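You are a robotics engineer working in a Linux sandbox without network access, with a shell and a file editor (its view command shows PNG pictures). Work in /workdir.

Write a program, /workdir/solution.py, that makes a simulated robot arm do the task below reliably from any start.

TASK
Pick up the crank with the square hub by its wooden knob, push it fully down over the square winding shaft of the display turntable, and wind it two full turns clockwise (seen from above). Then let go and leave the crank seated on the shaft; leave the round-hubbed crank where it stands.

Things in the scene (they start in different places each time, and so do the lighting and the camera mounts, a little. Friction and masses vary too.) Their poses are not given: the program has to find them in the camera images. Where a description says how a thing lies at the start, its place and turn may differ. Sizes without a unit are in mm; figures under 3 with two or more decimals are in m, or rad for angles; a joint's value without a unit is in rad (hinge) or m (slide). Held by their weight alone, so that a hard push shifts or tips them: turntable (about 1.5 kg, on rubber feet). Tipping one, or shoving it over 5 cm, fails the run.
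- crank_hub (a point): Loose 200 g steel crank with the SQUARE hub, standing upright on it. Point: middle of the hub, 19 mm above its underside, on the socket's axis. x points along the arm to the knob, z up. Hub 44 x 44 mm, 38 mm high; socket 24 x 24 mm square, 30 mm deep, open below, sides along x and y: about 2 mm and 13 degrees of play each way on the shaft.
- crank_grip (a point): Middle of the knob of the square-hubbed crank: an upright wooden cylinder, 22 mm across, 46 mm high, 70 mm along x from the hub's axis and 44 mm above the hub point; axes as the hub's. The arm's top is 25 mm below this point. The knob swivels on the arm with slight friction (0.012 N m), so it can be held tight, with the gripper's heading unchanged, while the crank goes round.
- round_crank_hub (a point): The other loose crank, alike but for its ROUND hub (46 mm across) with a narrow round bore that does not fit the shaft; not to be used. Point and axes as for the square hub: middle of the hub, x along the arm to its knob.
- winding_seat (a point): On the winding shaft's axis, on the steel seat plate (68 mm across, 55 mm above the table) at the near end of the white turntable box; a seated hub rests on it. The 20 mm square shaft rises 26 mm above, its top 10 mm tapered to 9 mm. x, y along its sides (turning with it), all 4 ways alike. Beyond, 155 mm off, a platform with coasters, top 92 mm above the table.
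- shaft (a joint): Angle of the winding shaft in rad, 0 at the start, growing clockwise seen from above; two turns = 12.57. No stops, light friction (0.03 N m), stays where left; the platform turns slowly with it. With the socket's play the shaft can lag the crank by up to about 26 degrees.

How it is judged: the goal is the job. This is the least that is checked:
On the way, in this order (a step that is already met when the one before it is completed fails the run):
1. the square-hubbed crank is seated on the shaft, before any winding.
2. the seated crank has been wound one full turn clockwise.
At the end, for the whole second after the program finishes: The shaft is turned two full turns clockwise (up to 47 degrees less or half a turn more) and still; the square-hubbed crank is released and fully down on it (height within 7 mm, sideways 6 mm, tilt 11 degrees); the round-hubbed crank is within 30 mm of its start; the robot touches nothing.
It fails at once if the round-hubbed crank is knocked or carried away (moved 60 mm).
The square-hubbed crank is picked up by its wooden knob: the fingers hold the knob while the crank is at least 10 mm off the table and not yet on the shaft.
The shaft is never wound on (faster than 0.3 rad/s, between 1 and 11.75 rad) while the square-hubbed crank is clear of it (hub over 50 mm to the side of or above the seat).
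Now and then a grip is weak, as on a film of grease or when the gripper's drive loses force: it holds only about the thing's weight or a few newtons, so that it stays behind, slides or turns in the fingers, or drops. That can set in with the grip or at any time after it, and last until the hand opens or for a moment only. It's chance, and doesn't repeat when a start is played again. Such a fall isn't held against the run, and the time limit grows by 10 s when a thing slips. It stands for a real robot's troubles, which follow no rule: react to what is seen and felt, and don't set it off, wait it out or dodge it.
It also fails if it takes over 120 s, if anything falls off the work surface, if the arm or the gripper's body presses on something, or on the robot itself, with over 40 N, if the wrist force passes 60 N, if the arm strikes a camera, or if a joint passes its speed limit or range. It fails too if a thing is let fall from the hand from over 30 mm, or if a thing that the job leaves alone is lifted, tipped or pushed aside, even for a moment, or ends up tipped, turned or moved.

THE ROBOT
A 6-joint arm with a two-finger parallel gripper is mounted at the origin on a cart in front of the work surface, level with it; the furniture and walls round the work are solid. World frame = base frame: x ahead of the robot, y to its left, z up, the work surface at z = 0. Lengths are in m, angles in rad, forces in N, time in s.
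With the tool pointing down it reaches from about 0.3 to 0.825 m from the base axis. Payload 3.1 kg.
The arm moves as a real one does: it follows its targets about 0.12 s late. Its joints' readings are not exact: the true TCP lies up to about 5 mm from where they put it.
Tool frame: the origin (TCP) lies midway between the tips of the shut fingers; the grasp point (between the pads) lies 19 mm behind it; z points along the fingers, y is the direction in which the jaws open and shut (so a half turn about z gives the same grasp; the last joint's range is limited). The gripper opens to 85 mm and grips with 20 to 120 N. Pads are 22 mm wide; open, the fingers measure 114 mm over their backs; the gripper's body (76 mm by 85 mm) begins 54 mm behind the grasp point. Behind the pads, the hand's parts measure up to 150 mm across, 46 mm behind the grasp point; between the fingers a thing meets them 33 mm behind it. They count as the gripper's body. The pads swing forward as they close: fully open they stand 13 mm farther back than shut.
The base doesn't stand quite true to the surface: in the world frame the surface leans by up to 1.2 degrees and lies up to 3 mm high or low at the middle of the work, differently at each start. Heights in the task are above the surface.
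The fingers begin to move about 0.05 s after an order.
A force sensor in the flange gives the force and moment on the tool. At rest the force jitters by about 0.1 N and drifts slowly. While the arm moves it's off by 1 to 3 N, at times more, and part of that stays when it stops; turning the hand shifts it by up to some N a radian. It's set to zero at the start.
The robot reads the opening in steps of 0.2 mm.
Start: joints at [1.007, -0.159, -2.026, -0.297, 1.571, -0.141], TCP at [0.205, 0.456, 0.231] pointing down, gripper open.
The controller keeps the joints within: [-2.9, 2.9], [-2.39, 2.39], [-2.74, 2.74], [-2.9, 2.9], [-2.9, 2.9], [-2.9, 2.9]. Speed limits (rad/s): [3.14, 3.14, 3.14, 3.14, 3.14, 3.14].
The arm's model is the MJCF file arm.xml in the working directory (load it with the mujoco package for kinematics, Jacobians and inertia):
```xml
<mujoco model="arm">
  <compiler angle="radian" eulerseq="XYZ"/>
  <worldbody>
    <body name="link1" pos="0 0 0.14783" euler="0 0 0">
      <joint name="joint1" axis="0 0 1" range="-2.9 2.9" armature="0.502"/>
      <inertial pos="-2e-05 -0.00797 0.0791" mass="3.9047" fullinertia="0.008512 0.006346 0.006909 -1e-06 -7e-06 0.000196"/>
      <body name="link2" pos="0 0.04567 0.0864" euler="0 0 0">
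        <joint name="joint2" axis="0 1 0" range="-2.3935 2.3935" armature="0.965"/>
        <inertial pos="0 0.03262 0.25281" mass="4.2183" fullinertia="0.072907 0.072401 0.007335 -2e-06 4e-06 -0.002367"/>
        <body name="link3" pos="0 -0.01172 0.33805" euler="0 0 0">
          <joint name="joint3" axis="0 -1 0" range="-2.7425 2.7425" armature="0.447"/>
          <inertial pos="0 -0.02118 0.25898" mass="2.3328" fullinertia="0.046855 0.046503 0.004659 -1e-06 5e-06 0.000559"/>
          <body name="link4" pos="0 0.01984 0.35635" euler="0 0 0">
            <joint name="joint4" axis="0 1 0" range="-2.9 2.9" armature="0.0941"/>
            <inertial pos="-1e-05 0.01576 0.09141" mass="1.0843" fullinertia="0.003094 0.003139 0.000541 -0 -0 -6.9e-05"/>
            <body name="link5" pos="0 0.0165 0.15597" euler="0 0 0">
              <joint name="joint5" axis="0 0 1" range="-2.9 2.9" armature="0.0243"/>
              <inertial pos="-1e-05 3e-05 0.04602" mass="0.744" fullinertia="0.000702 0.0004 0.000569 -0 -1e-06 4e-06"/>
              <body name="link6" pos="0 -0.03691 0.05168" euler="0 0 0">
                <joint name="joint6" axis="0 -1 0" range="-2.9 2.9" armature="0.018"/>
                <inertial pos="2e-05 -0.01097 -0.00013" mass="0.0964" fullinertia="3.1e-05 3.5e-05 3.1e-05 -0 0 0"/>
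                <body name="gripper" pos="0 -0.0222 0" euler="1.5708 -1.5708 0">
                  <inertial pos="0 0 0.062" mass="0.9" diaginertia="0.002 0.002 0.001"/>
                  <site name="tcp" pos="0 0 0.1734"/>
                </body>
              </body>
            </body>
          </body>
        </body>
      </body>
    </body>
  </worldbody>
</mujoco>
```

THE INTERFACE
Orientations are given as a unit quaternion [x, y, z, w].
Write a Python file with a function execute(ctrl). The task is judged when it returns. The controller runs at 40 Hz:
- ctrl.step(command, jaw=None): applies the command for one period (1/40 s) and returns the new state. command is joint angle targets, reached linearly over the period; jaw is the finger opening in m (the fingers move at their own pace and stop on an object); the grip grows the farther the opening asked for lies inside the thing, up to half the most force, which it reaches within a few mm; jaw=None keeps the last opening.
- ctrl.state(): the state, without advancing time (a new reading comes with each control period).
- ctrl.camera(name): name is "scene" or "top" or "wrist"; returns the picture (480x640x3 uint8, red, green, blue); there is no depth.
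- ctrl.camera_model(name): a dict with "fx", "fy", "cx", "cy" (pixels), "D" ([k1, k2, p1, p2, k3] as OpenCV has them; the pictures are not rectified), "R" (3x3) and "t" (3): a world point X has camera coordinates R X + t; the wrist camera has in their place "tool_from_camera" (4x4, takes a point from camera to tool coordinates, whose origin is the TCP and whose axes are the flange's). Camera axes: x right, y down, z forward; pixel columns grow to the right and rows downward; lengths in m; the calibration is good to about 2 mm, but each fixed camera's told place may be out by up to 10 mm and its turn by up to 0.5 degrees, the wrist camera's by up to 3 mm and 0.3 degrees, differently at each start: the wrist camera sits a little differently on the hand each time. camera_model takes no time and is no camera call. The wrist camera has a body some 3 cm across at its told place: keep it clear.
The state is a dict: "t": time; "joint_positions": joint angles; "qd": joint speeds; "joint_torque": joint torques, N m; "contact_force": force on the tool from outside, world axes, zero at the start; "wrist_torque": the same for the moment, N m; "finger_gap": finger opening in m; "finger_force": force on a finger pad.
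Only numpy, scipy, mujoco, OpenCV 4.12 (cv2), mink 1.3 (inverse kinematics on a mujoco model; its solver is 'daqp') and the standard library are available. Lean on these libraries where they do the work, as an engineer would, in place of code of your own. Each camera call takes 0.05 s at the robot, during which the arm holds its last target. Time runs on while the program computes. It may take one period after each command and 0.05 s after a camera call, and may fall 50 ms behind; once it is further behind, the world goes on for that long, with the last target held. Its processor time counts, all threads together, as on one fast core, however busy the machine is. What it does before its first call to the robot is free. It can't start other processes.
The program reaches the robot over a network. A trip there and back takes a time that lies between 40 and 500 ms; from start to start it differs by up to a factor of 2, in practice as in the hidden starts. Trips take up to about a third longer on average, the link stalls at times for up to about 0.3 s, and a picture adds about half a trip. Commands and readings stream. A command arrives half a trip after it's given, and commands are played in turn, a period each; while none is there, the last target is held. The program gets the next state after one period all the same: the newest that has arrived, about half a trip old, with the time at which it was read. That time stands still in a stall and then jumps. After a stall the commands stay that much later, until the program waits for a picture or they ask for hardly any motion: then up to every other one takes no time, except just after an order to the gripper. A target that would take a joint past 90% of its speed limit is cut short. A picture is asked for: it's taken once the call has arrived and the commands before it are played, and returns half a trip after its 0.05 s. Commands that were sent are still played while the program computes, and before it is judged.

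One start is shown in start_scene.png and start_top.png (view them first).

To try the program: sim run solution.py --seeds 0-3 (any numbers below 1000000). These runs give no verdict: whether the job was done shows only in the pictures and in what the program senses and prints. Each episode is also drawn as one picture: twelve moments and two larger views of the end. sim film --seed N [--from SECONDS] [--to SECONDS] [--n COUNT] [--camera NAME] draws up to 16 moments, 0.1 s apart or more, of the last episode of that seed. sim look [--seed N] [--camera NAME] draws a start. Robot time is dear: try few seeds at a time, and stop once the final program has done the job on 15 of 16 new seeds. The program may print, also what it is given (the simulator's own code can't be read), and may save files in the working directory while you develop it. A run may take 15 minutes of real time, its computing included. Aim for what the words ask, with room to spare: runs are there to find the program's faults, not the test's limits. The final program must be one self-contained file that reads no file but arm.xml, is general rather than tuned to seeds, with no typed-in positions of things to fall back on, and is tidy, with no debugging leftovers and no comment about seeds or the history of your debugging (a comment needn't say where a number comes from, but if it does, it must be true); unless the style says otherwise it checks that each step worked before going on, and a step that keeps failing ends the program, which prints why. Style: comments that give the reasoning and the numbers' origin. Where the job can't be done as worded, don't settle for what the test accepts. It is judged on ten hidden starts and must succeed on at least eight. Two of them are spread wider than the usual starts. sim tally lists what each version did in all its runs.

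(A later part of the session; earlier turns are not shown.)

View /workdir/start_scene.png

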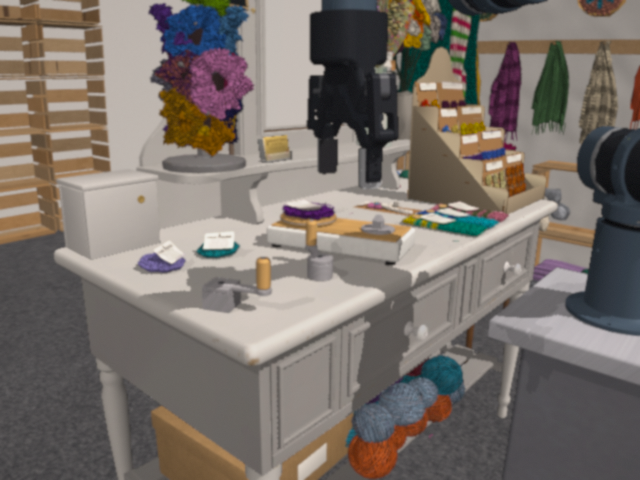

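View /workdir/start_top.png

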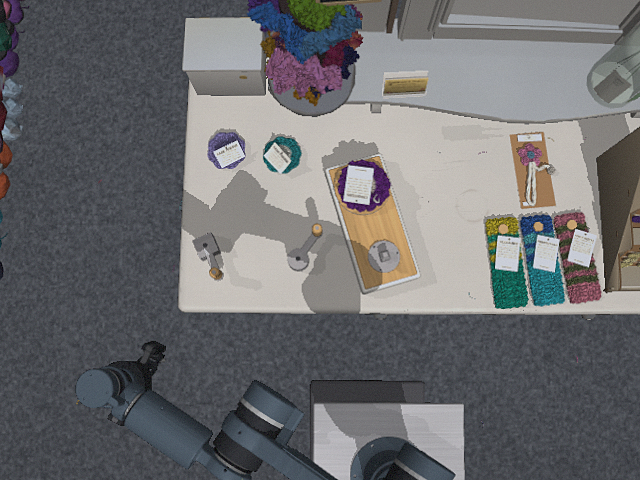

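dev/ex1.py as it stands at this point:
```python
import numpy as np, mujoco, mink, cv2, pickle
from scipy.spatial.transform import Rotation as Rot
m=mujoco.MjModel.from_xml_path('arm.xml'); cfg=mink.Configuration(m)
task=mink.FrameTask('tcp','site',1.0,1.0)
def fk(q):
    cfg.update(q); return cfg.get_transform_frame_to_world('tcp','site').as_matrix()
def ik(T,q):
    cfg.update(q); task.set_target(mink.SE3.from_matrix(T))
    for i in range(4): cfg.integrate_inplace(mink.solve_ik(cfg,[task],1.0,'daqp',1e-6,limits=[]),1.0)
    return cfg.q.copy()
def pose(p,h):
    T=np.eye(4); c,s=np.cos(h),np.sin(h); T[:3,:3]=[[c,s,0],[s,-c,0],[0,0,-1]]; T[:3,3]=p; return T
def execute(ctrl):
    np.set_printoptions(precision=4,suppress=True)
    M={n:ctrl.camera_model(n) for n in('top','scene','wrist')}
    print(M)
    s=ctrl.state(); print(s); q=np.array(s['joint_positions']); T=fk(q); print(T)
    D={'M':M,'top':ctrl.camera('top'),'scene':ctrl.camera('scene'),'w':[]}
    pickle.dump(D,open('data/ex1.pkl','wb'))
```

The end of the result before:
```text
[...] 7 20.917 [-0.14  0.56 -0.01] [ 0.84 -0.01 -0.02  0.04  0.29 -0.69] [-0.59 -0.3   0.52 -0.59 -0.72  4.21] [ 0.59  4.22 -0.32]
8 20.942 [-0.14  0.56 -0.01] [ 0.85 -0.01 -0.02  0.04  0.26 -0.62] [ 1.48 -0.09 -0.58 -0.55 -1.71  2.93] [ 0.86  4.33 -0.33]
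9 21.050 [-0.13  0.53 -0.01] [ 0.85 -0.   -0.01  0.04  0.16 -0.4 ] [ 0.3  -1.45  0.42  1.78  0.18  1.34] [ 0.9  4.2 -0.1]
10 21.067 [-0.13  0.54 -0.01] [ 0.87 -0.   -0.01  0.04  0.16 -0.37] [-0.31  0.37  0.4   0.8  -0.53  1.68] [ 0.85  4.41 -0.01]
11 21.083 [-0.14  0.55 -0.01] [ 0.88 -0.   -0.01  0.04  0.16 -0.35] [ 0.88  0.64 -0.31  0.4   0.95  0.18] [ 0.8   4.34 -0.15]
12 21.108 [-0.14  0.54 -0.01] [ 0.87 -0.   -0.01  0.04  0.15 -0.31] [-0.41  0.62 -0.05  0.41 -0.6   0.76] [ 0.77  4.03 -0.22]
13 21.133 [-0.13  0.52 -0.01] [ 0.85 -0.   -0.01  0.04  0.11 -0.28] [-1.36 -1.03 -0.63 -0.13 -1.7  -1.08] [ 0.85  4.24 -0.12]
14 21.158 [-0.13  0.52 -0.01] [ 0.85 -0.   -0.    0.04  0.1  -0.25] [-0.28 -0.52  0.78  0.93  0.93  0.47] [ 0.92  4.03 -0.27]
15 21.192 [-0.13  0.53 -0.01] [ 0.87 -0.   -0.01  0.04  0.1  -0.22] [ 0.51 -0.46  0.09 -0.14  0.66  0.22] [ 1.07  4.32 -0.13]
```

```bash
cd /workdir; cat > dev/head.py <<'E'
"""Put the square-hubbed crank on the turntable's shaft and wind it two turns clockwise.

The top camera finds the things roughly; the wrist camera measures them by fitting edge models.
All that must fit together is measured with the wrist camera from nearly the same arm posture, so
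the errors of the joint readings cancel. The tool always points straight down. Every step is
checked; after a slip the crank is set down, found again and taken anew.
"""
E
cat > dev/robot.py <<'E'


# ----------------------------------------------------------------------------------- robot

class Setback(Exception):
    """A step did not work, but starting again from a fresh look may help."""


class Failure(Exception):
    """The job cannot go on."""


class Robot:
    """Straight moves of the downward tool, given by TCP position and heading (of tool x)."""

    PERIOD = 1 / 40

    def __init__(self, ctrl):
        self.ctrl = ctrl
        self.arm = mink.Configuration(mujoco.MjModel.from_xml_path("arm.xml"))
        self.task = mink.FrameTask("tcp", "site", position_cost=1.0, orientation_cost=1.0)
        self.wrist_lens = ctrl.camera_model("wrist")
        self.tool_from_camera = np.array(self.wrist_lens["tool_from_camera"])
        self.state = ctrl.state()
        self.joints = np.array(self.state["joint_positions"])
        self.position = self.tool()[:3, 3]
        self.heading = self.joints[0] - self.joints[5]      # holds with the tool pointing down
        self.jaw = None

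    def tool(self):
        """The tool's pose by the newest joint readings."""
        self.arm.update(np.array(self.state["joint_positions"]))
        return self.arm.get_transform_frame_to_world("tcp", "site").as_matrix()

    def step(self, position=None, heading=None):
        """One period toward the given target, or holding the last one."""
        if position is not None:
            self.position = np.array(position)
            self.heading = self.heading if heading is None else heading
            target = np.eye(4)
            target[:3] = np.column_stack([unit(self.heading), unit(self.heading - np.pi / 2),
                                          -UP, self.position])
            self.task.set_target(mink.SE3.from_matrix(target))
            self.arm.update(self.joints)
            for _ in range(3):
                change = mink.solve_ik(self.arm, [self.task], 1.0, "daqp", 1e-6)
                self.arm.integrate_inplace(change, 1.0)
            self.joints = self.arm.q.copy()
        self.state = self.ctrl.step(self.joints, self.jaw)

    def move(self, position, heading=None, speed=0.3, turn_rate=1.6, stop=None):
        """Ease to the target at the given mean rates. True if stop() cut the move short."""
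        start, start_heading = self.position, self.heading
        turn = 0.0 if heading is None else heading - start_heading
        distance = np.linalg.norm(position - start)
        # The root keeps short moves as gentle as those that take a second.
        duration = max(distance / speed, abs(turn) / turn_rate, 0.05)
        steps = int(np.ceil(max(duration, np.sqrt(duration)) / self.PERIOD))
        for share in (1 - np.cos(np.pi * np.arange(1, steps + 1) / steps)) / 2:
            self.step(start + share * (position - start), start_heading + share * turn)
            if stop and stop():
                return True
        return False

    def move_to_height(self, height, **options):
        return self.move(np.r_[self.position[:2], height], **options)

    def settle(self, stop=None):
        """Wait until the delayed readings show the arm at its target."""
        for count in range(60):
            self.step()
            if stop and stop():
                return True
            if count >= 4 and np.abs(self.state["joint_positions"] - self.joints).max() < 0.003:
                break
        return False

    def load(self):
        return np.r_[self.state["contact_force"], self.state["wrist_torque"]]

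    def tare(self):
        """The load at rest. The sensor's zero wanders with every move, so only changes count."""
        self.settle()
        loads = []
        for _ in range(6):
            self.step()
            loads.append(self.load())
        return np.mean(loads, axis=0)

    def lower(self, height, speed, zero, force):
        """Go down at a steady speed until something pushes back. The arm runs on for the link's
        delay, so it then returns to where the push began. Gives that height, or None."""
        heights = []

        def pushed():
            touching = self.load()[2] - zero[2] > force
            heights[:] = heights + [self.tool()[2, 3]] if touching else []
            return len(heights) >= 3

        while self.position[2] > height and not pushed():
            self.step(self.position - speed * self.PERIOD * UP)
        if len(heights) < 3 and not self.settle(pushed):
            return None
        self.move_to_height(heights[0])
        return heights[0]

    def set_jaw(self, opening):
        """Order the opening and wait until the fingers have moved and stopped."""
        self.jaw = opening
        gaps = [self.state["finger_gap"]]
        times = [self.state["t"]]
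        while times[-1] - times[0] < 2.0:
            self.step()
            gaps.append(self.state["finger_gap"])
            times.append(self.state["t"])
            recent = np.array(gaps)[np.array(times) >= times[-1] - 0.15]
            moved = abs(gaps[-1] - gaps[0]) > 2 * MM or abs(gaps[-1] - opening) < 2 * MM
            if moved and len(recent) > 3 and np.ptp(recent) < 0.3 * MM:
                break

    def look(self):
        """A wrist picture at rest. The call itself waits for the commands still under way; the
        steps before it cover the servo's lag."""
        for _ in range(3):
            for _ in range(14):
                self.step()
            picture = self.ctrl.camera("wrist")
            self.step()
            if np.abs(self.state["qd"]).max() < 0.04:
                break
        return View(picture, self.wrist_lens, np.linalg.inv(self.tool() @ self.tool_from_camera))

    def look_from_top(self):
        lens = self.ctrl.camera_model("top")
        camera_from_world = np.eye(4)
        camera_from_world[:3] = np.column_stack([lens["R"], lens["t"]])
        return View(self.ctrl.camera("top"), lens, camera_from_world)


def bearing(position):
    return np.arctan2(position[1], position[0])


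def twist_ok(heading, position, margin=0.0):
    """Joint 6 (+-2.9) takes up the heading minus joint 1, which is the bearing within 0.12."""
    return abs(heading - bearing(position)) < 2.75 - margin


# ------------------------------------------------------------------------------------- job

# The TCP goes 16 mm below the knob's middle: the pads then cover most of the knob, while their
# tips stay 9 mm above the crank's arm.
GRIP_HEIGHT = KNOB[2] - 16 * MM
OPEN = 46 * MM          # 12 mm to spare on each side of the knob, yet slim beside the other crank
SHUT = 12 * MM          # far enough inside the knob for the full grip; an empty hand shows at once
TRAVEL_HEIGHT = SEAT_HEIGHT + KNOB_TOP + 30 * MM    # empty fingers clear even a seated crank
CARRY_HEIGHT = KNOB_TOP + 18 * MM                   # the hub's underside clears the other crank
PLAY = np.radians(13)
GOAL = 4 * np.pi + np.radians(8)    # the extra is for errors of measurement: two turns at least
WIND_RATE = 1.0
GOOD_MATCH = 0.55
ATTEMPTS = 6
TIME_LIMIT = 120.0


class Job:
    def __init__(self, ctrl):
        self.robot = Robot(ctrl)
        self.home = self.robot.position, self.robot.heading
        self.seat = None        # pose; its yaw is the shaft's and follows the winding unwrapped
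        self.crank = None       # pose, as last seen or expected
        self.other = None       # pose of the round-hubbed crank
        self.start_yaw = None   # of the shaft
        self.resting = None     # TCP position and heading at which a carried crank was taken
        self.grip_height = None     # of the TCP above the hub's underside, as taken

    def say(self, text):
        print(f"{self.robot.state['t']:5.1f} s  {text}")

    def run(self):
        self.survey()
        self.calibrate_on_seat()
        for _ in range(ATTEMPTS):
            self.find_crank()
            if self.is_seated() and self.wound() > GOAL - np.radians(8):
                self.say(f"done: crank seated and released, {np.degrees(self.wound()):.0f} deg")
                return
            try:
                seated = self.is_seated()
                self.grasp()
                if not seated:
                    self.carry()
                    self.insert()
                self.wind()
            except Setback as setback:
                self.say(f"setback: {setback}")
            self.let_go()
        raise Failure(f"no success in {ATTEMPTS} attempts")

    # ---- finding things

    def survey(self):
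        view = self.robot.look_from_top()
        found = find_seat(view, np.array([0.55, 0.0, SEAT_HEIGHT]), 0.55)
        cranks = find_cranks(view, np.array([0.55, 0.0, 0.0]), 0.55)[:2]
        self.seat = found[1]
        self.other, self.crank = (pose for _, pose, _ in sorted(cranks, key=lambda c: c[2]))

    def travel(self, position, heading):
        robot = self.robot
        if robot.position[2] < TRAVEL_HEIGHT - MM:
            robot.move_to_height(TRAVEL_HEIGHT, speed=0.2)
        robot.move(np.r_[position[:2], max(position[2], TRAVEL_HEIGHT)], heading)

    def see_seat(self):
        found = find_seat(self.robot.look(), self.seat[:3], 0.07)
        if not found or found[0] < GOOD_MATCH:
            raise Failure("the wrist camera does not see the winding seat")
        self.say(f"seat {found}")
        return found[1]

    def calibrate_on_seat(self):
        robot, rough = self.robot, self.seat
        heading = bearing(rough) + np.pi / 2
        self.travel(rough[:3], heading)
        robot.move_to_height(SEAT_HEIGHT + 0.08)
        first = self.see_seat()
        robot.move(robot.position, heading - np.pi)
        second = self.see_seat()
        error = (second - first)[:3] / 2 * [1, 1, 0]
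        robot.tool_from_camera[:3, 3] -= robot.tool()[:3, :3].T @ error
        second[3] = first[3] + wrap(second[3] - first[3], np.pi / 2)
        self.seat = (first + second) / 2
        self.start_yaw = self.seat[3]
        shift = (self.seat - rough) * [1, 1, 0, 0, 0, 0]
        self.crank, self.other = self.crank + shift, self.other + shift
        self.say(f"camera error {error} shift {shift}")

    def grasp_heading(self):
        knob = knob_of(self.crank)
        to_other = knob_of(self.other) - knob

        def cost(heading):
            hub_side = abs(wrap(self.crank[3] + np.pi - heading))
            beyond = np.abs([to_other @ unit(heading), to_other @ unit(heading + np.pi / 2)])
            room = np.linalg.norm(np.maximum(beyond - [15 * MM, OPEN / 2 + 22 * MM], 0))
            camera_reach = flat(knob + 0.08 * unit(heading))
            return (abs(hub_side - np.pi / 2) + 10 * max(hub_side - 1.65, 0)
                    + 150 * max(KNOB_WIDTH / 2 + 15 * MM - room, 0)
                    + 10 * max(camera_reach - 0.66, 0)
                    + 0.03 * abs(heading - self.robot.heading))

        return min(bearing(knob) + np.linspace(-2.7, 2.7, 217), key=cost)

    def see_crank(self, span):
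        view = self.robot.look()
        for match, pose, squareness in find_cranks(view, self.crank[:3], span):
            self.say(f"crank {match:.2f} {pose} {squareness:.2f}")
            if match > GOOD_MATCH and squareness > 0.15:
                pose[3] = self.crank[3] + wrap(pose[3] - self.crank[3])
                self.crank = pose
                return True
        return False

    def find_crank(self):
        robot = self.robot
        robot.jaw = OPEN
        self.travel(knob_of(self.crank), self.grasp_heading())
        if not self.see_crank(0.08):
            raise Failure("crank not found")

    def is_seated(self):
        return (flat(self.crank - self.seat) < 8 * MM
                and abs(self.crank[2] - self.seat[2]) < 5 * MM)

    def wound(self):
        return self.start_yaw - self.seat[3]

    # ---- handling

    def holding(self):
        return abs(self.robot.state["finger_gap"] - KNOB_WIDTH) < 3 * MM

    def grasp(self):
        robot = self.robot
        robot.move(knob_of(self.crank) + 0.045 * UP, self.grasp_heading(), speed=0.15)
        if not self.see_crank(0.02):
            raise Setback("lost sight of the crank")
        grip = knob_of(self.crank) - (KNOB[2] - GRIP_HEIGHT) * UP
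        robot.move(grip + 0.05 * UP, speed=0.1)
        zero = robot.load()
        if robot.move(grip, speed=0.05, stop=lambda: robot.load()[2] - zero[2] > 10):
            raise Setback("the fingers hit something on the way down")
        robot.set_jaw(SHUT)
        if not self.holding():
            raise Setback("the fingers did not close on the knob")
        self.resting = robot.position, robot.heading
        self.say(f"grasped {robot.state['finger_gap']} {robot.state['finger_force']}")

    def check_hold(self):
        """Measure the crank in the hand, searching over swivel and sliding."""
        view = self.robot.look()
        tcp = self.robot.tool()[:3, 3]
        guesses = np.array([[*(tcp - ARM * unit(yaw) + side * unit(self.robot.heading) - (GRIP_HEIGHT + slid) * UP), yaw, 0, 0]
                            for yaw in self.crank[3] + np.radians(np.arange(-30, 31, 2))
                            for side in np.arange(-6, 7, 3) * MM
                            for slid in np.arange(-3, 16, 3) * MM])
        match, pose = best_fits(SQUARE_CRANK, view, guesses, 2)[0]
        self.say(f"hold {match:.2f} {pose} knob-tcp {(knob_of(pose)-tcp)*1e3} dot {view.match(SQUARE_CRANK,pose,'dot')} cap {view.match(SQUARE_CRANK,pose,'cap')}")
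        if match < GOOD_MATCH or not self.holding():
            raise Setback("the crank has slipped in the fingers")
        self.crank = pose
        return pose[:3] - tcp

    def carry_to(self, position, heading=None, speed=0.15):
        robot = self.robot
        start_heading = robot.heading
        lost = robot.move(position, heading, speed=speed, turn_rate=0.8,
                          stop=lambda: not self.holding())
        self.crank[3] += robot.heading - start_heading
        if lost:
            self.crank[:2] = (robot.tool()[:3, 3] - ARM * unit(self.crank[3]))[:2]
            raise Setback("the crank has left the fingers")

    def over_shaft(self, offset, height):
        robot = self.robot
        least = wrap(self.seat[3] - self.crank[3], np.pi / 2)
        turn = min((t for t in least + np.pi / 2 * np.arange(-1, 2)
                    if twist_ok(robot.heading + t, self.seat, margin=0.25)), key=abs)
        offset = Rotation.from_rotvec(turn * UP).apply(offset)
        return np.r_[self.seat[:2], height] - offset, robot.heading + turn

    def carry(self):
        robot = self.robot
        self.carry_to(robot.position + 15 * MM * UP, speed=0.04)
        offset = self.check_hold()
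        position, heading = self.over_shaft(offset, CARRY_HEIGHT)
        self.carry_to(np.r_[robot.position[:2], position[2]], speed=0.12)
        self.carry_to(position, heading)

    def insert(self):
        robot = self.robot
        hover = self.seat[2] + SHAFT_LENGTH + 8 * MM
        for _ in range(3):
            offset = self.check_hold()
            aligned = (flat(self.crank - self.seat) < 3 * MM
                       and abs(wrap(self.seat[3] - self.crank[3], np.pi / 2)) < 0.08)
            self.carry_to(*self.over_shaft(offset, hover), speed=0.05)
            if aligned:
                break
        else:
            raise Setback("cannot line the hub up with the shaft")
        seated_height = self.seat[2] - offset[2]
        zero = robot.tare()
        touch = (robot.lower(seated_height + 7 * MM, 0.012, zero, 6.0) if False else None)
        self.say("lowering")
        while robot.position[2] > seated_height + 6 * MM:
            robot.step(robot.position - 0.012 * robot.PERIOD * UP)
            if robot.load()[2] - zero[2] > 7:
                break
        touch = robot.lower(seated_height - 6 * MM, 0.004, zero, 4.0)
        self.say(f"touch {touch} expected {seated_height}")
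        if touch is None or touch > seated_height + 5 * MM:
            raise Setback("the hub did not go fully down")
        self.resting = None
        robot.move_to_height(touch + 1.5 * MM)

    def wind(self):
        robot = self.robot
        self.resting = None
        self.check_hold()
        # Renumber the shaft's sides so that its yaw is the crank's, but for the play.
        side = self.crank[3] - self.seat[3] - wrap(self.crank[3] - self.seat[3], np.pi / 2)
        self.crank[3] -= side
        self.crank[3] += side
        self.seat[3] += side
        self.start_yaw += side
        tcp = robot.tool()[:3, 3]
        centre = np.r_[(self.seat[:3] + tcp - knob_of(self.crank))[:2], robot.position[2]]
        first = self.crank[3] + wrap(bearing(robot.position - centre) - self.crank[3])
        last = self.start_yaw - GOAL - PLAY
        radius0 = flat(robot.position - centre)
        self.say(f"wind centre {centre} r0 {radius0}")
        zero = robot.tare()
        angle, rate = first, 0.0
        while angle > last:
            rate = min(rate + 1.5 * robot.PERIOD, WIND_RATE, np.sqrt(3.0 * (angle - last)) + 0.02)
            angle -= rate * robot.PERIOD
            radius = ARM + (radius0 - ARM) * np.exp(2 * (angle - first))
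            robot.step(centre + radius * unit(angle))
            actual = angle + wrap(bearing(robot.tool()[:3, 3] - centre) - angle)
            self.crank[3] = actual
            if not self.holding():
                raise Setback("the knob has left the fingers")
            if np.linalg.norm((robot.load() - zero)[:3]) > 18:
                raise Setback("the crank binds")
        robot.settle()
        self.crank[3] = last
        self.seat[3] = last + PLAY

    def let_go(self):
        robot = self.robot
        robot.set_jaw(OPEN)
        self.crank[:3] = self.seat[:3]


def execute(ctrl):
    np.set_printoptions(precision=4, suppress=True, linewidth=200)
    job = Job(ctrl)
    try:
        job.run()
    except Failure as failure:
        job.say(f"giving up: {failure}")
E
cat > dev/rec.py <<'E'

_execute = execute
class Rec:
    def __init__(s,c): s.c=c; s.log=[]; s.pics=[]; s.M={n:c.camera_model(n) for n in('top','scene','wrist')}
    def step(s,q,jaw=None):
        st=s.c.step(q,jaw); s.log.append((np.array(q),jaw,st)); return st
    def state(s): return s.c.state()
    def camera_model(s,n): return s.c.camera_model(n)
    def camera(s,n):
        im=s.c.camera(n); s.pics.append((n,im,len(s.log))); return im
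def execute(ctrl):
    import pickle,time
    r=Rec(ctrl)
    try: _execute(r)
    finally:
        f='data/r_%d.pkl'%int(r.M['top']['fx']*1000); print(f)
        pickle.dump(dict(log=r.log,pics=r.pics,M=r.M),open(f,'wb'))
E
cat > dev/mk.sh <<'E'
cat dev/head.py dev/vision.py dev/robot.py > solution.py; cat solution.py dev/rec.py > dev/recorded.py
E
sh dev/mk.sh; time sim run dev/recorded.py --seeds 1
```

```text
seed 1: ran (44.88 s, 1.5 s of it while the program computed)
  peaks (forces smoothed over 0.04 s; joint_speed as a share of its limit): {'wrist_N': 10.22, 'joint_speed': 0.77}
  printed:
      4.3 s  seat (np.float64(0.9268784718558225), array([ 0.5258, -0.0809,  0.0562,  0.2626,  0.0003,  0.0068]))
      7.1 s  seat (np.float64(0.9587256063247395), array([ 0.5328, -0.0802,  0.0558,  0.2699, -0.0063,  0.0047]))
      7.1 s  camera error [ 0.0035  0.0003 -0.    ] shift [ 0.0112 -0.0154  0.     -0.     -0.      0.    ]
      9.2 s  crank 0.87 [ 0.5343  0.1316  0.0022  6.1    -0.0036  0.0017] 0.41
     10.9 s  crank 0.86 [ 0.5335  0.133   0.0027  6.0983  0.0005 -0.0034] 0.55
     13.0 s  grasped 0.020305 58.71567429509014
     14.5 s  hold 0.80 [ 0.5334  0.1332  0.0164  6.0963  0.0046 -0.0086] knob-tcp [-0.2802 -0.0949 15.2287] dot [0.962] cap [0.9897]
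     17.5 s  hold 0.85 [ 0.5327 -0.0887  0.1056  6.6621  0.0104 -0.0091] knob-tcp [-0.3362 -0.0877 15.0734] dot [0.9711] cap [0.991]
     18.9 s  hold 0.84 [ 0.5294 -0.0807  0.0906  6.5503  0.0074 -0.0073] knob-tcp [-0.183  -0.212  15.3818] dot [0.9747] cap [0.9906]
     19.6 s  lowering
     23.8 s  touch 0.10613430905485655 expected 0.1042124708081188
     24.9 s  hold 0.85 [ 0.5298 -0.0807  0.059   6.5441  0.0033  0.0026] knob-tcp [ 0.2859 -0.6616 16.3854] dot [0.9734] cap [0.9916]
     24.9 s  wind centre [ 0.529  -0.0799  0.1076] r0 0.06976889550909925
     43.1 s  crank 0.85 [ 0.5294 -0.079   0.0582  6.1917 -0.0028  0.0003] 0.55
     43.1 s  done: crank seated and released, 728 deg
    data/r_645059.pkl
seed 1 drawn, picture: /workdir/pics/film_3_1.png
1 run

real	2m43.645s
user	0m0.043s
sys	0m0.022s
```

```bash
cd /workdir; cat > dev/plot.py <<'E'
import sys,pickle; sys.path.insert(0,'dev')
import numpy as np,cv2
from ex1 import fk
D=pickle.load(open(sys.argv[1],'rb'));L=D['log']
t0,t1=float(sys.argv[2]),float(sys.argv[3])
L=[l for l in L if t0<=l[2]['t']<=t1]
t=np.array([l[2]['t'] for l in L]);P=np.array([fk(l[2]['joint_positions'])[:3,3] for l in L])*1e3
rows={'z':P[:,2:3],'F':np.array([l[2]['contact_force'] for l in L]),'M':np.array([l[2]['wrist_torque'] for l in L]),'gap':np.array([[l[2]['finger_gap']*1e3] for l in L]),'ff':np.array([[l[2]['finger_force']] for l in L])}
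if len(sys.argv)>4:
    c=np.array(list(map(float,sys.argv[4:6])))*1e3; d=P[:,:2]-c; r=np.linalg.norm(d,axis=1); rows['r']=r[:,None]
    u=d/r[:,None]; F=rows['F']-rows['F'][:5].mean(0); Mo=rows['M']-rows['M'][:5].mean(0); G=np.c_[-Mo[:,1],Mo[:,0]]/.16
    rows['Frad,Grad,Gtan']=np.c_[(F[:,:2]*u).sum(1),(G*u).sum(1),G[:,1]*u[:,0]-G[:,0]*u[:,1]]
H=200;W=1600;im=np.full((H*len(rows),W,3),255,np.uint8)
for k,(n,Y) in enumerate(rows.items()):
    lo,hi=Y.min(),Y.max()+1e-9
    for s in range(int(t[0])+1,int(t[-1])+1):
        x=int((s-t[0])/(t[-1]-t[0])*W);cv2.line(im,(x,k*H),(x,k*H+H),(225,)*3);cv2.putText(im,str(s),(x,k*H+H-3),0,.4,(0,0,0))
    if lo<0<hi: y=int(k*H+H-10-(-lo)/(hi-lo)*(H-20));cv2.line(im,(0,y),(W,y),(180,)*3)
    for j in range(Y.shape[1]):
        cv2.polylines(im,[np.c_[(t-t[0])/(t[-1]-t[0])*W,k*H+H-10-(Y[:,j]-lo)/(hi-lo)*(H-20)].astype(np.int32)],False,[(0,0,255),(0,160,0),(255,0,0)][j],1,cv2.LINE_AA)
    cv2.putText(im,'%s %.3f..%.3f'%(n,lo,hi),(5,k*H+15),0,.55,(0,0,0));cv2.line(im,(0,k*H),(W,k*H),(0,0,0))
cv2.imwrite('p.png',im)
E
cat > dev/pics.py <<'E'
import sys,pickle,numpy as np,cv2
D=pickle.load(open(sys.argv[1],'rb'));P=D['pics'];a=int(sys.argv[2]);b=int(sys.argv[3])
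I=[]
for k,(n,im,i) in list(enumerate(P))[a:b]:
    im=im[:,:,::-1].copy();cv2.putText(im,'%d t=%.1f'%(k,D['log'][min(i,len(D['log'])-1)][2]['t']),(5,20),0,.7,(0,0,255),2);I.append(im)
while len(I)%3:I.append(I[0]*0)
cv2.imwrite('m.png',np.vstack([np.hstack(I[i:i+3]) for i in range(0,len(I),3)]))
E
python dev/plot.py data/r_645059.pkl 19 41 .529 -.0799; python dev/pics.py data/r_645059.pkl 4 10
```

View /workdir/p.png

View /workdir/m.png

View /workdir/pics/film_3_1.png

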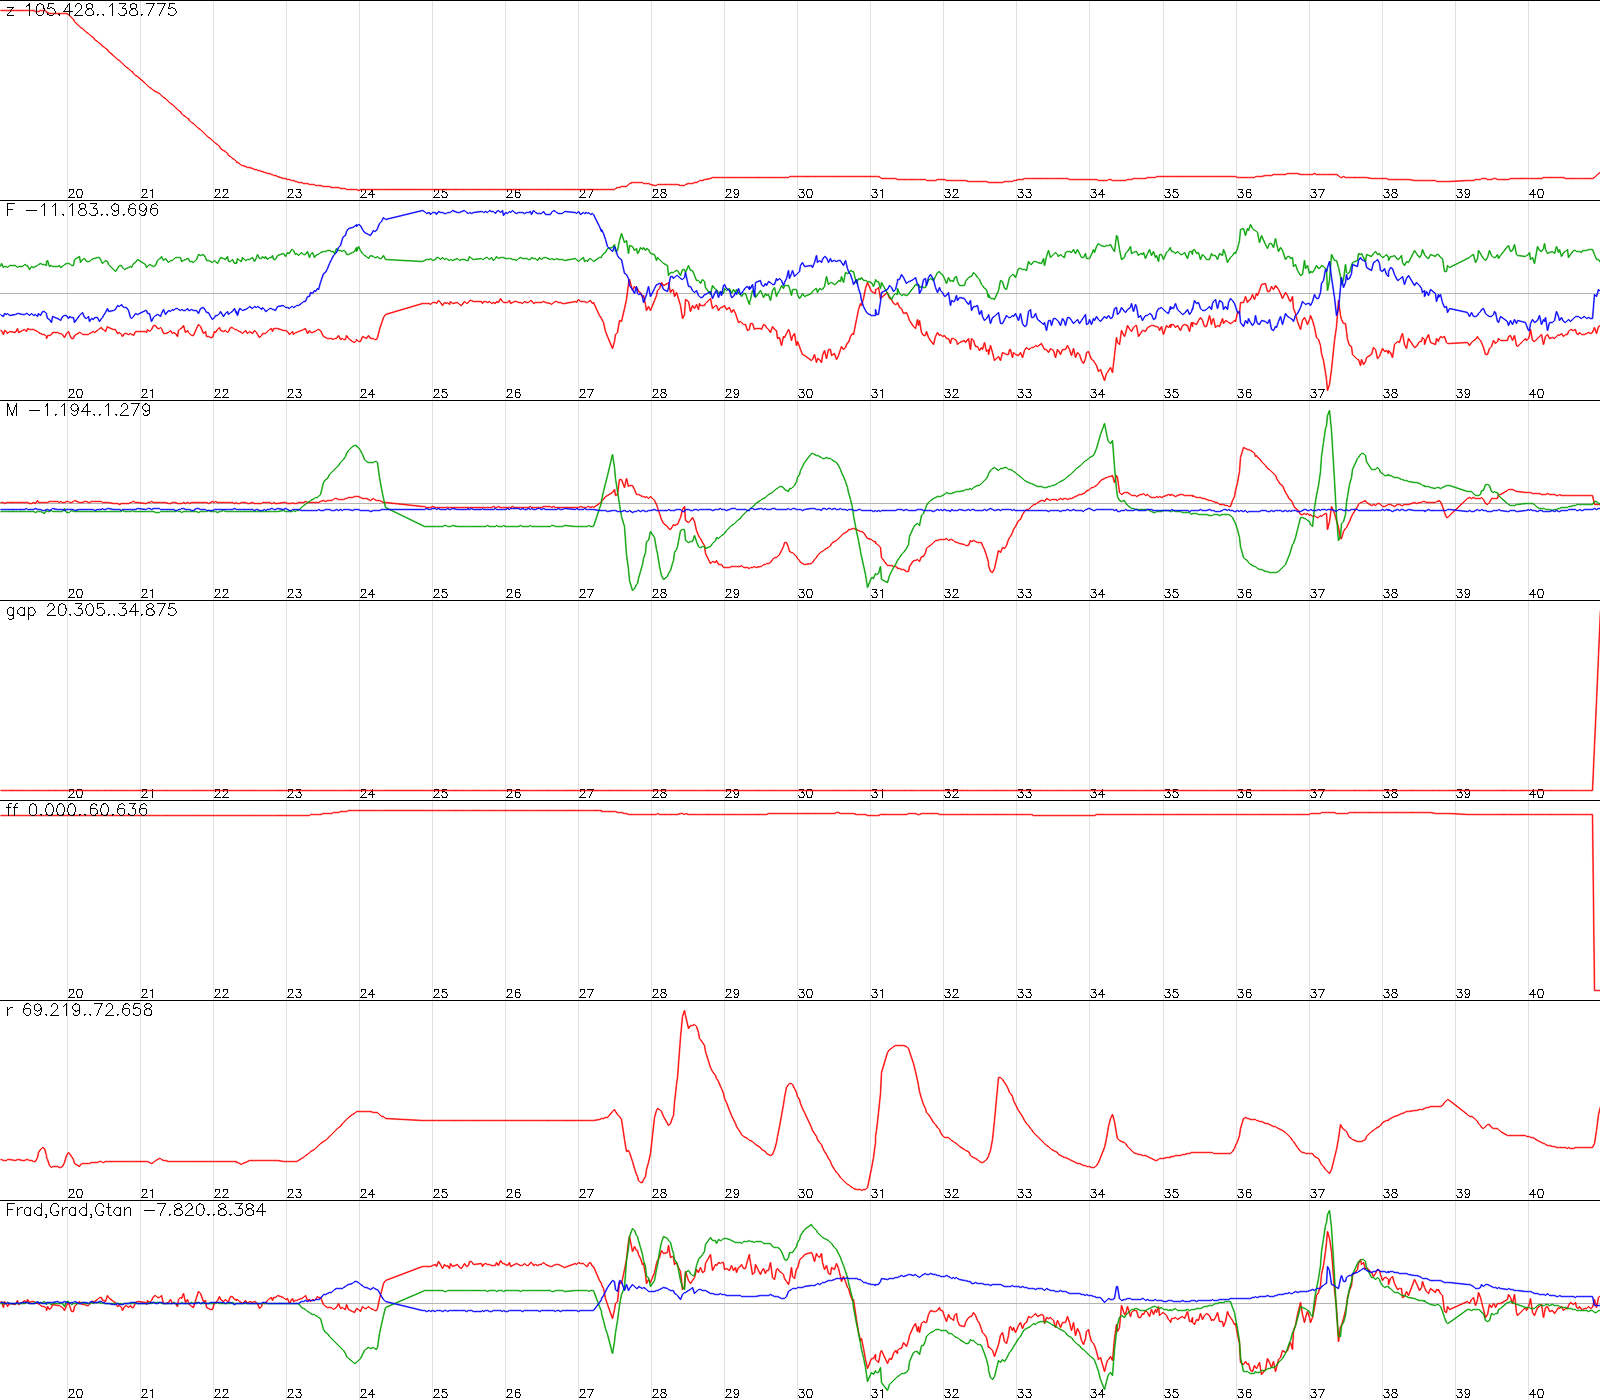

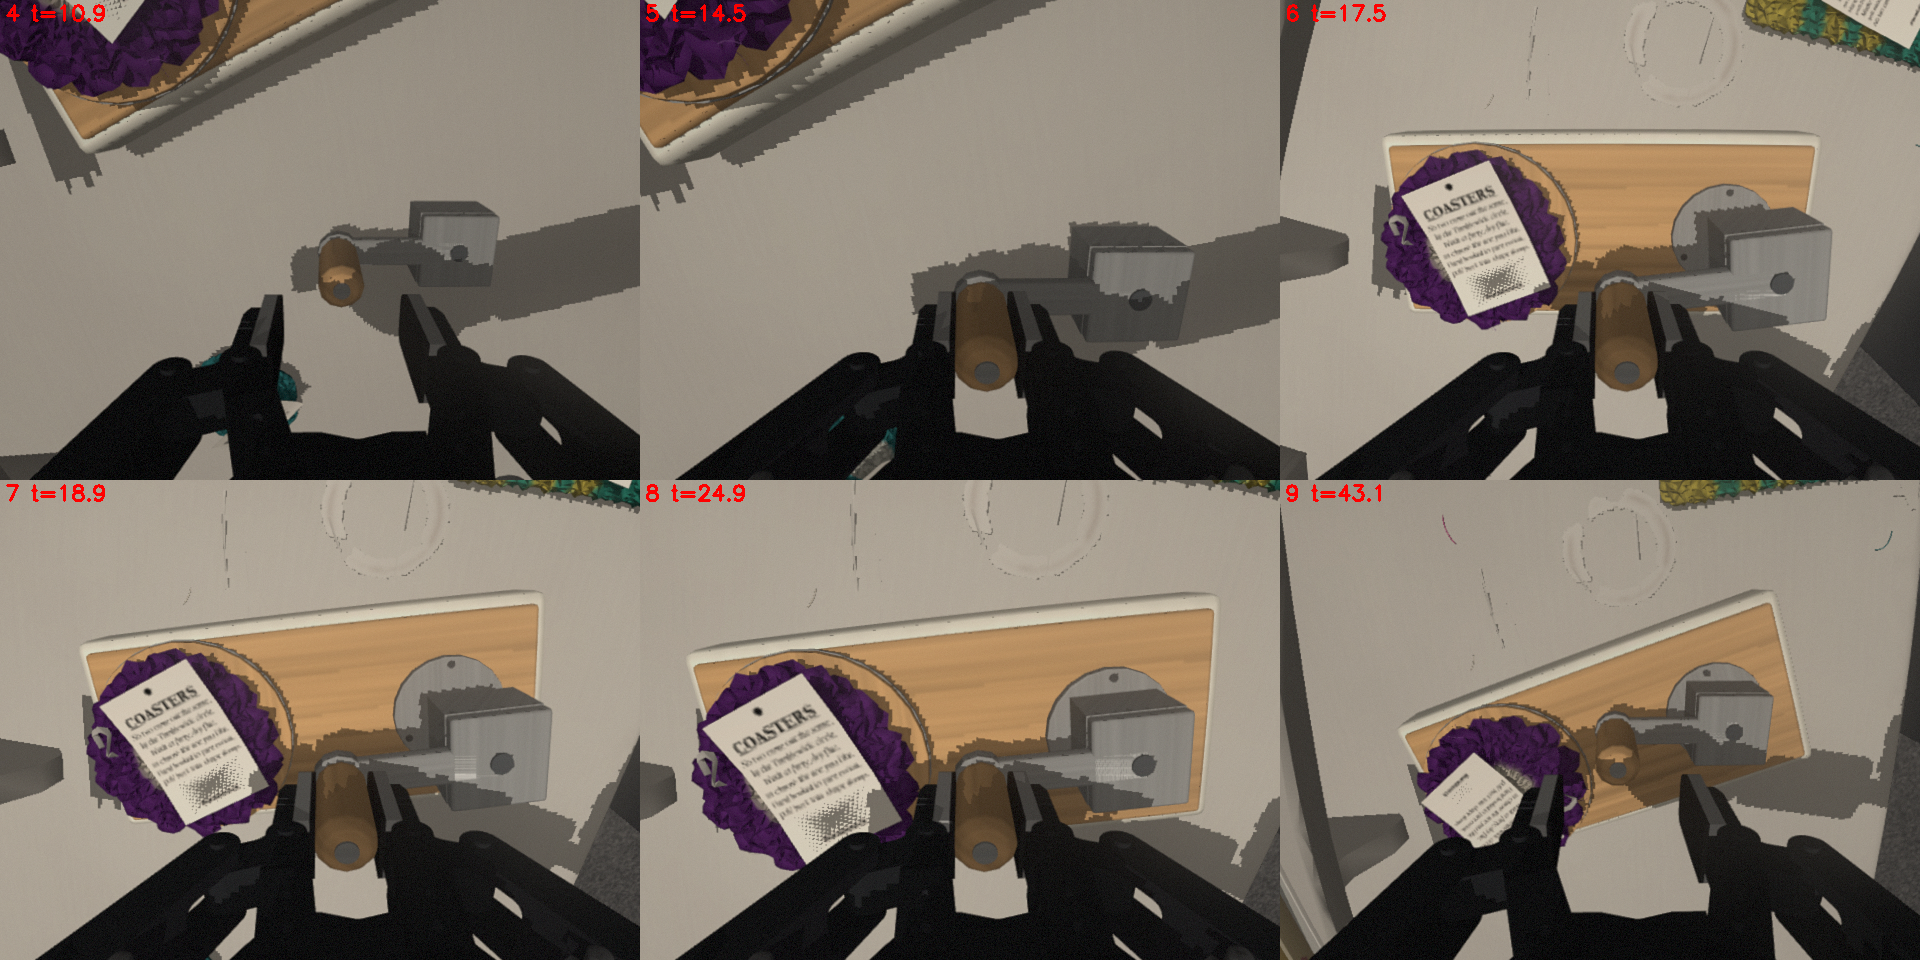

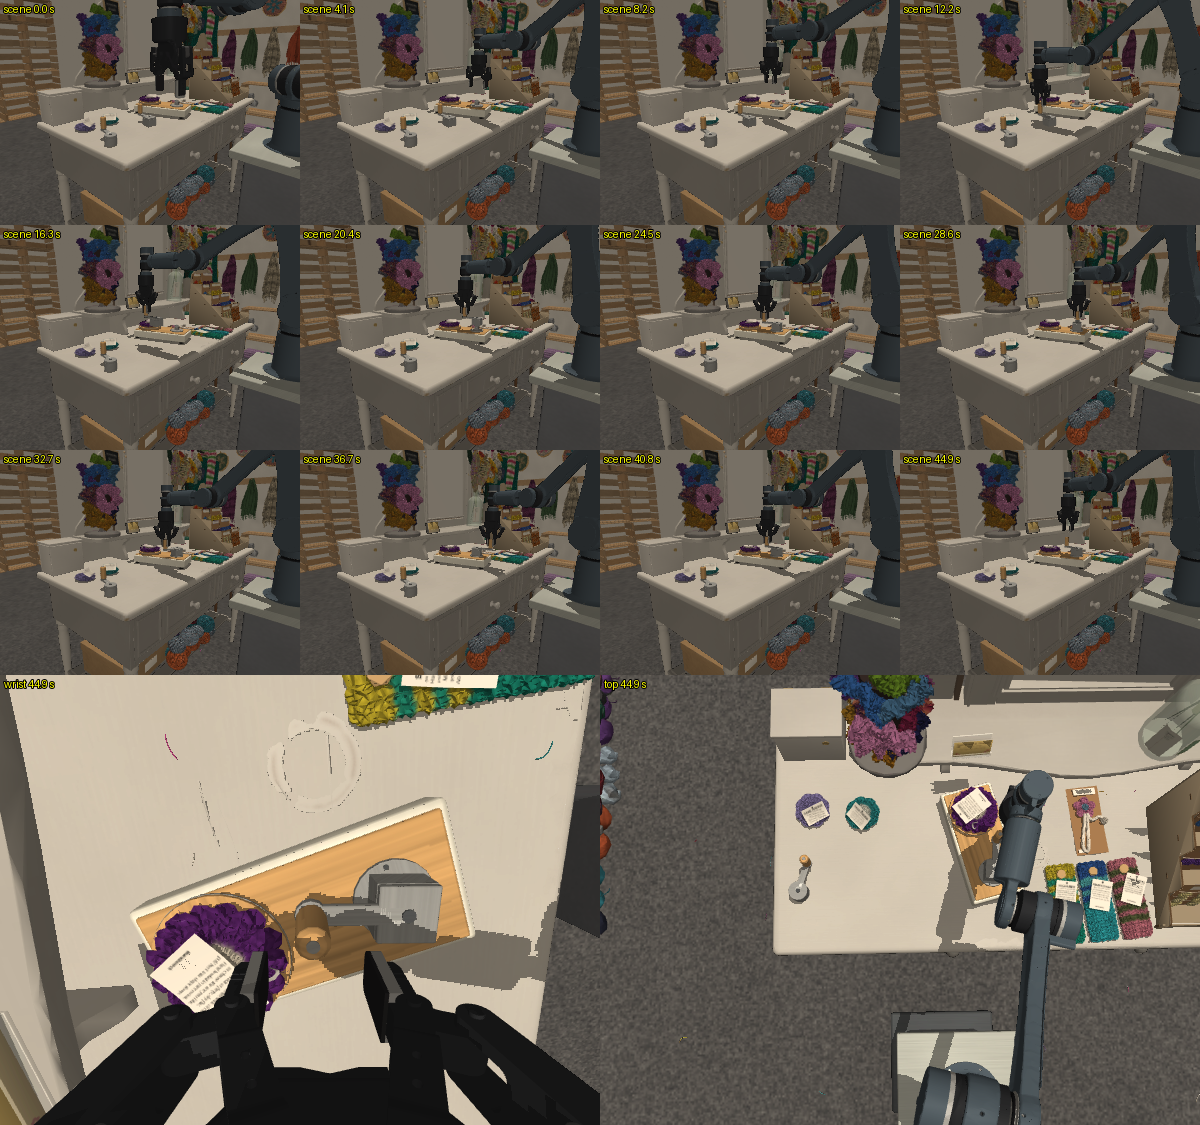

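```bash
cd /workdir; cat > dev/t3.py <<'E'
import pickle,numpy as np,mujoco
from scipy.spatial.transform import Rotation as R
L=pickle.load(open('data/r_645059.pkl','rb'))['log']
t=np.array([l[2]['t'] for l in L]);M=np.array([np.r_[l[2]['contact_force'],l[2]['wrist_torque']] for l in L])
for a,b in((11.5,12.4),(14.4,14.9),(19,20),(40.2,40.6),(41,41.5)): print(a,M[(t>a)&(t<b)].mean(0).round(3))
for mk in (.015,.03):
 m=mujoco.MjModel.from_xml_string(f'''<mujoco><option timestep="0.002" cone="elliptic"/><default><geom friction=".6" solref=".006 1"/></default><worldbody><geom type="plane" size="1 1 1"/>
 <geom type="box" pos="0 .5 .028" size=".13 .052 .025"/><geom type="box" pos="0 .5 .066" size=".01 .01 .015"/>
 <body><freejoint/><geom type="box" size=".022 .022 .019" pos="0 0 .019" mass="{.175-mk}"/><geom type="box" size=".04 .008 .004" pos=".042 0 .034" mass=".025"/><geom type="cylinder" size=".011 .023" pos=".07 0 .063" mass="{mk}"/></body></worldbody></mujoco>''')
 d=mujoco.MjData(m);rng=np.random.default_rng(0);print('com',m.body_ipos[1])
 for name,h,tilt,y in(('low',.015,0,0),('flat',.07,.03,0),('tilt',.07,.5,0),('edge',.075,.1,.45)):
  out={}
  for k in range(150):
   mujoco.mj_resetData(m,d);yaw=rng.uniform(0,7)
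   r=R.from_euler('z',yaw)*R.from_rotvec([rng.normal()*.05,-rng.uniform(0,tilt),0])
   d.qpos[:3]=[rng.uniform(-.05,.05),y+rng.uniform(-.04,.04),h];d.qpos[3:]=r.as_quat(scalar_first=True);d.qvel[1]=rng.uniform(0,.2)*(h>.02);d.qvel[4]=-rng.uniform(0,tilt*8)
   mujoco.mj_step(m,d,1000);Z=d.xmat[1].reshape(3,3)[2];key=(int(round(np.degrees(np.arccos(np.clip(Z[2],-1,1)))/15)*15),'side' if abs(Z[1])>.7 else '')
   out[key]=out.get(key,0)+1
  print(name,sorted(out.items()))
E
python dev/t3.py
```

```text
11.5 [-3.694e+00  4.611e+00 -1.620e-01 -1.600e-02  3.000e-03 -9.800e-02]
14.4 [-4.282  5.206 -3.019 -0.028 -0.125 -0.108]
19 [-4.513  3.24  -2.517  0.01  -0.115 -0.088]
40.2 [-4.925  4.881 -3.102  0.112 -0.071 -0.106]
41 [-4.138  3.883  0.105 -0.026  0.006 -0.083]
com [0.0105   0.       0.024175]
low [((0, ''), 150)]
flat [((0, ''), 123), ((30, ''), 27)]
tilt [((0, ''), 4), ((30, ''), 142), ((150, ''), 4)]
edge [((0, ''), 50), ((30, ''), 23), ((45, ''), 2), ((60, ''), 2), ((75, ''), 7), ((90, ''), 2), ((90, 'side'), 52), ((120, 'side'), 1), ((150, ''), 11)]
com [0.01575  0.       0.027475]
low [((0, ''), 150)]
flat [((0, ''), 32), ((30, ''), 118)]
tilt [((30, ''), 146), ((150, ''), 4)]
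edge [((0, ''), 25), ((30, ''), 46), ((45, ''), 3), ((60, ''), 2), ((75, ''), 6), ((90, ''), 2), ((90, 'side'), 57), ((105, 'side'), 1), ((150, ''), 8)]
```

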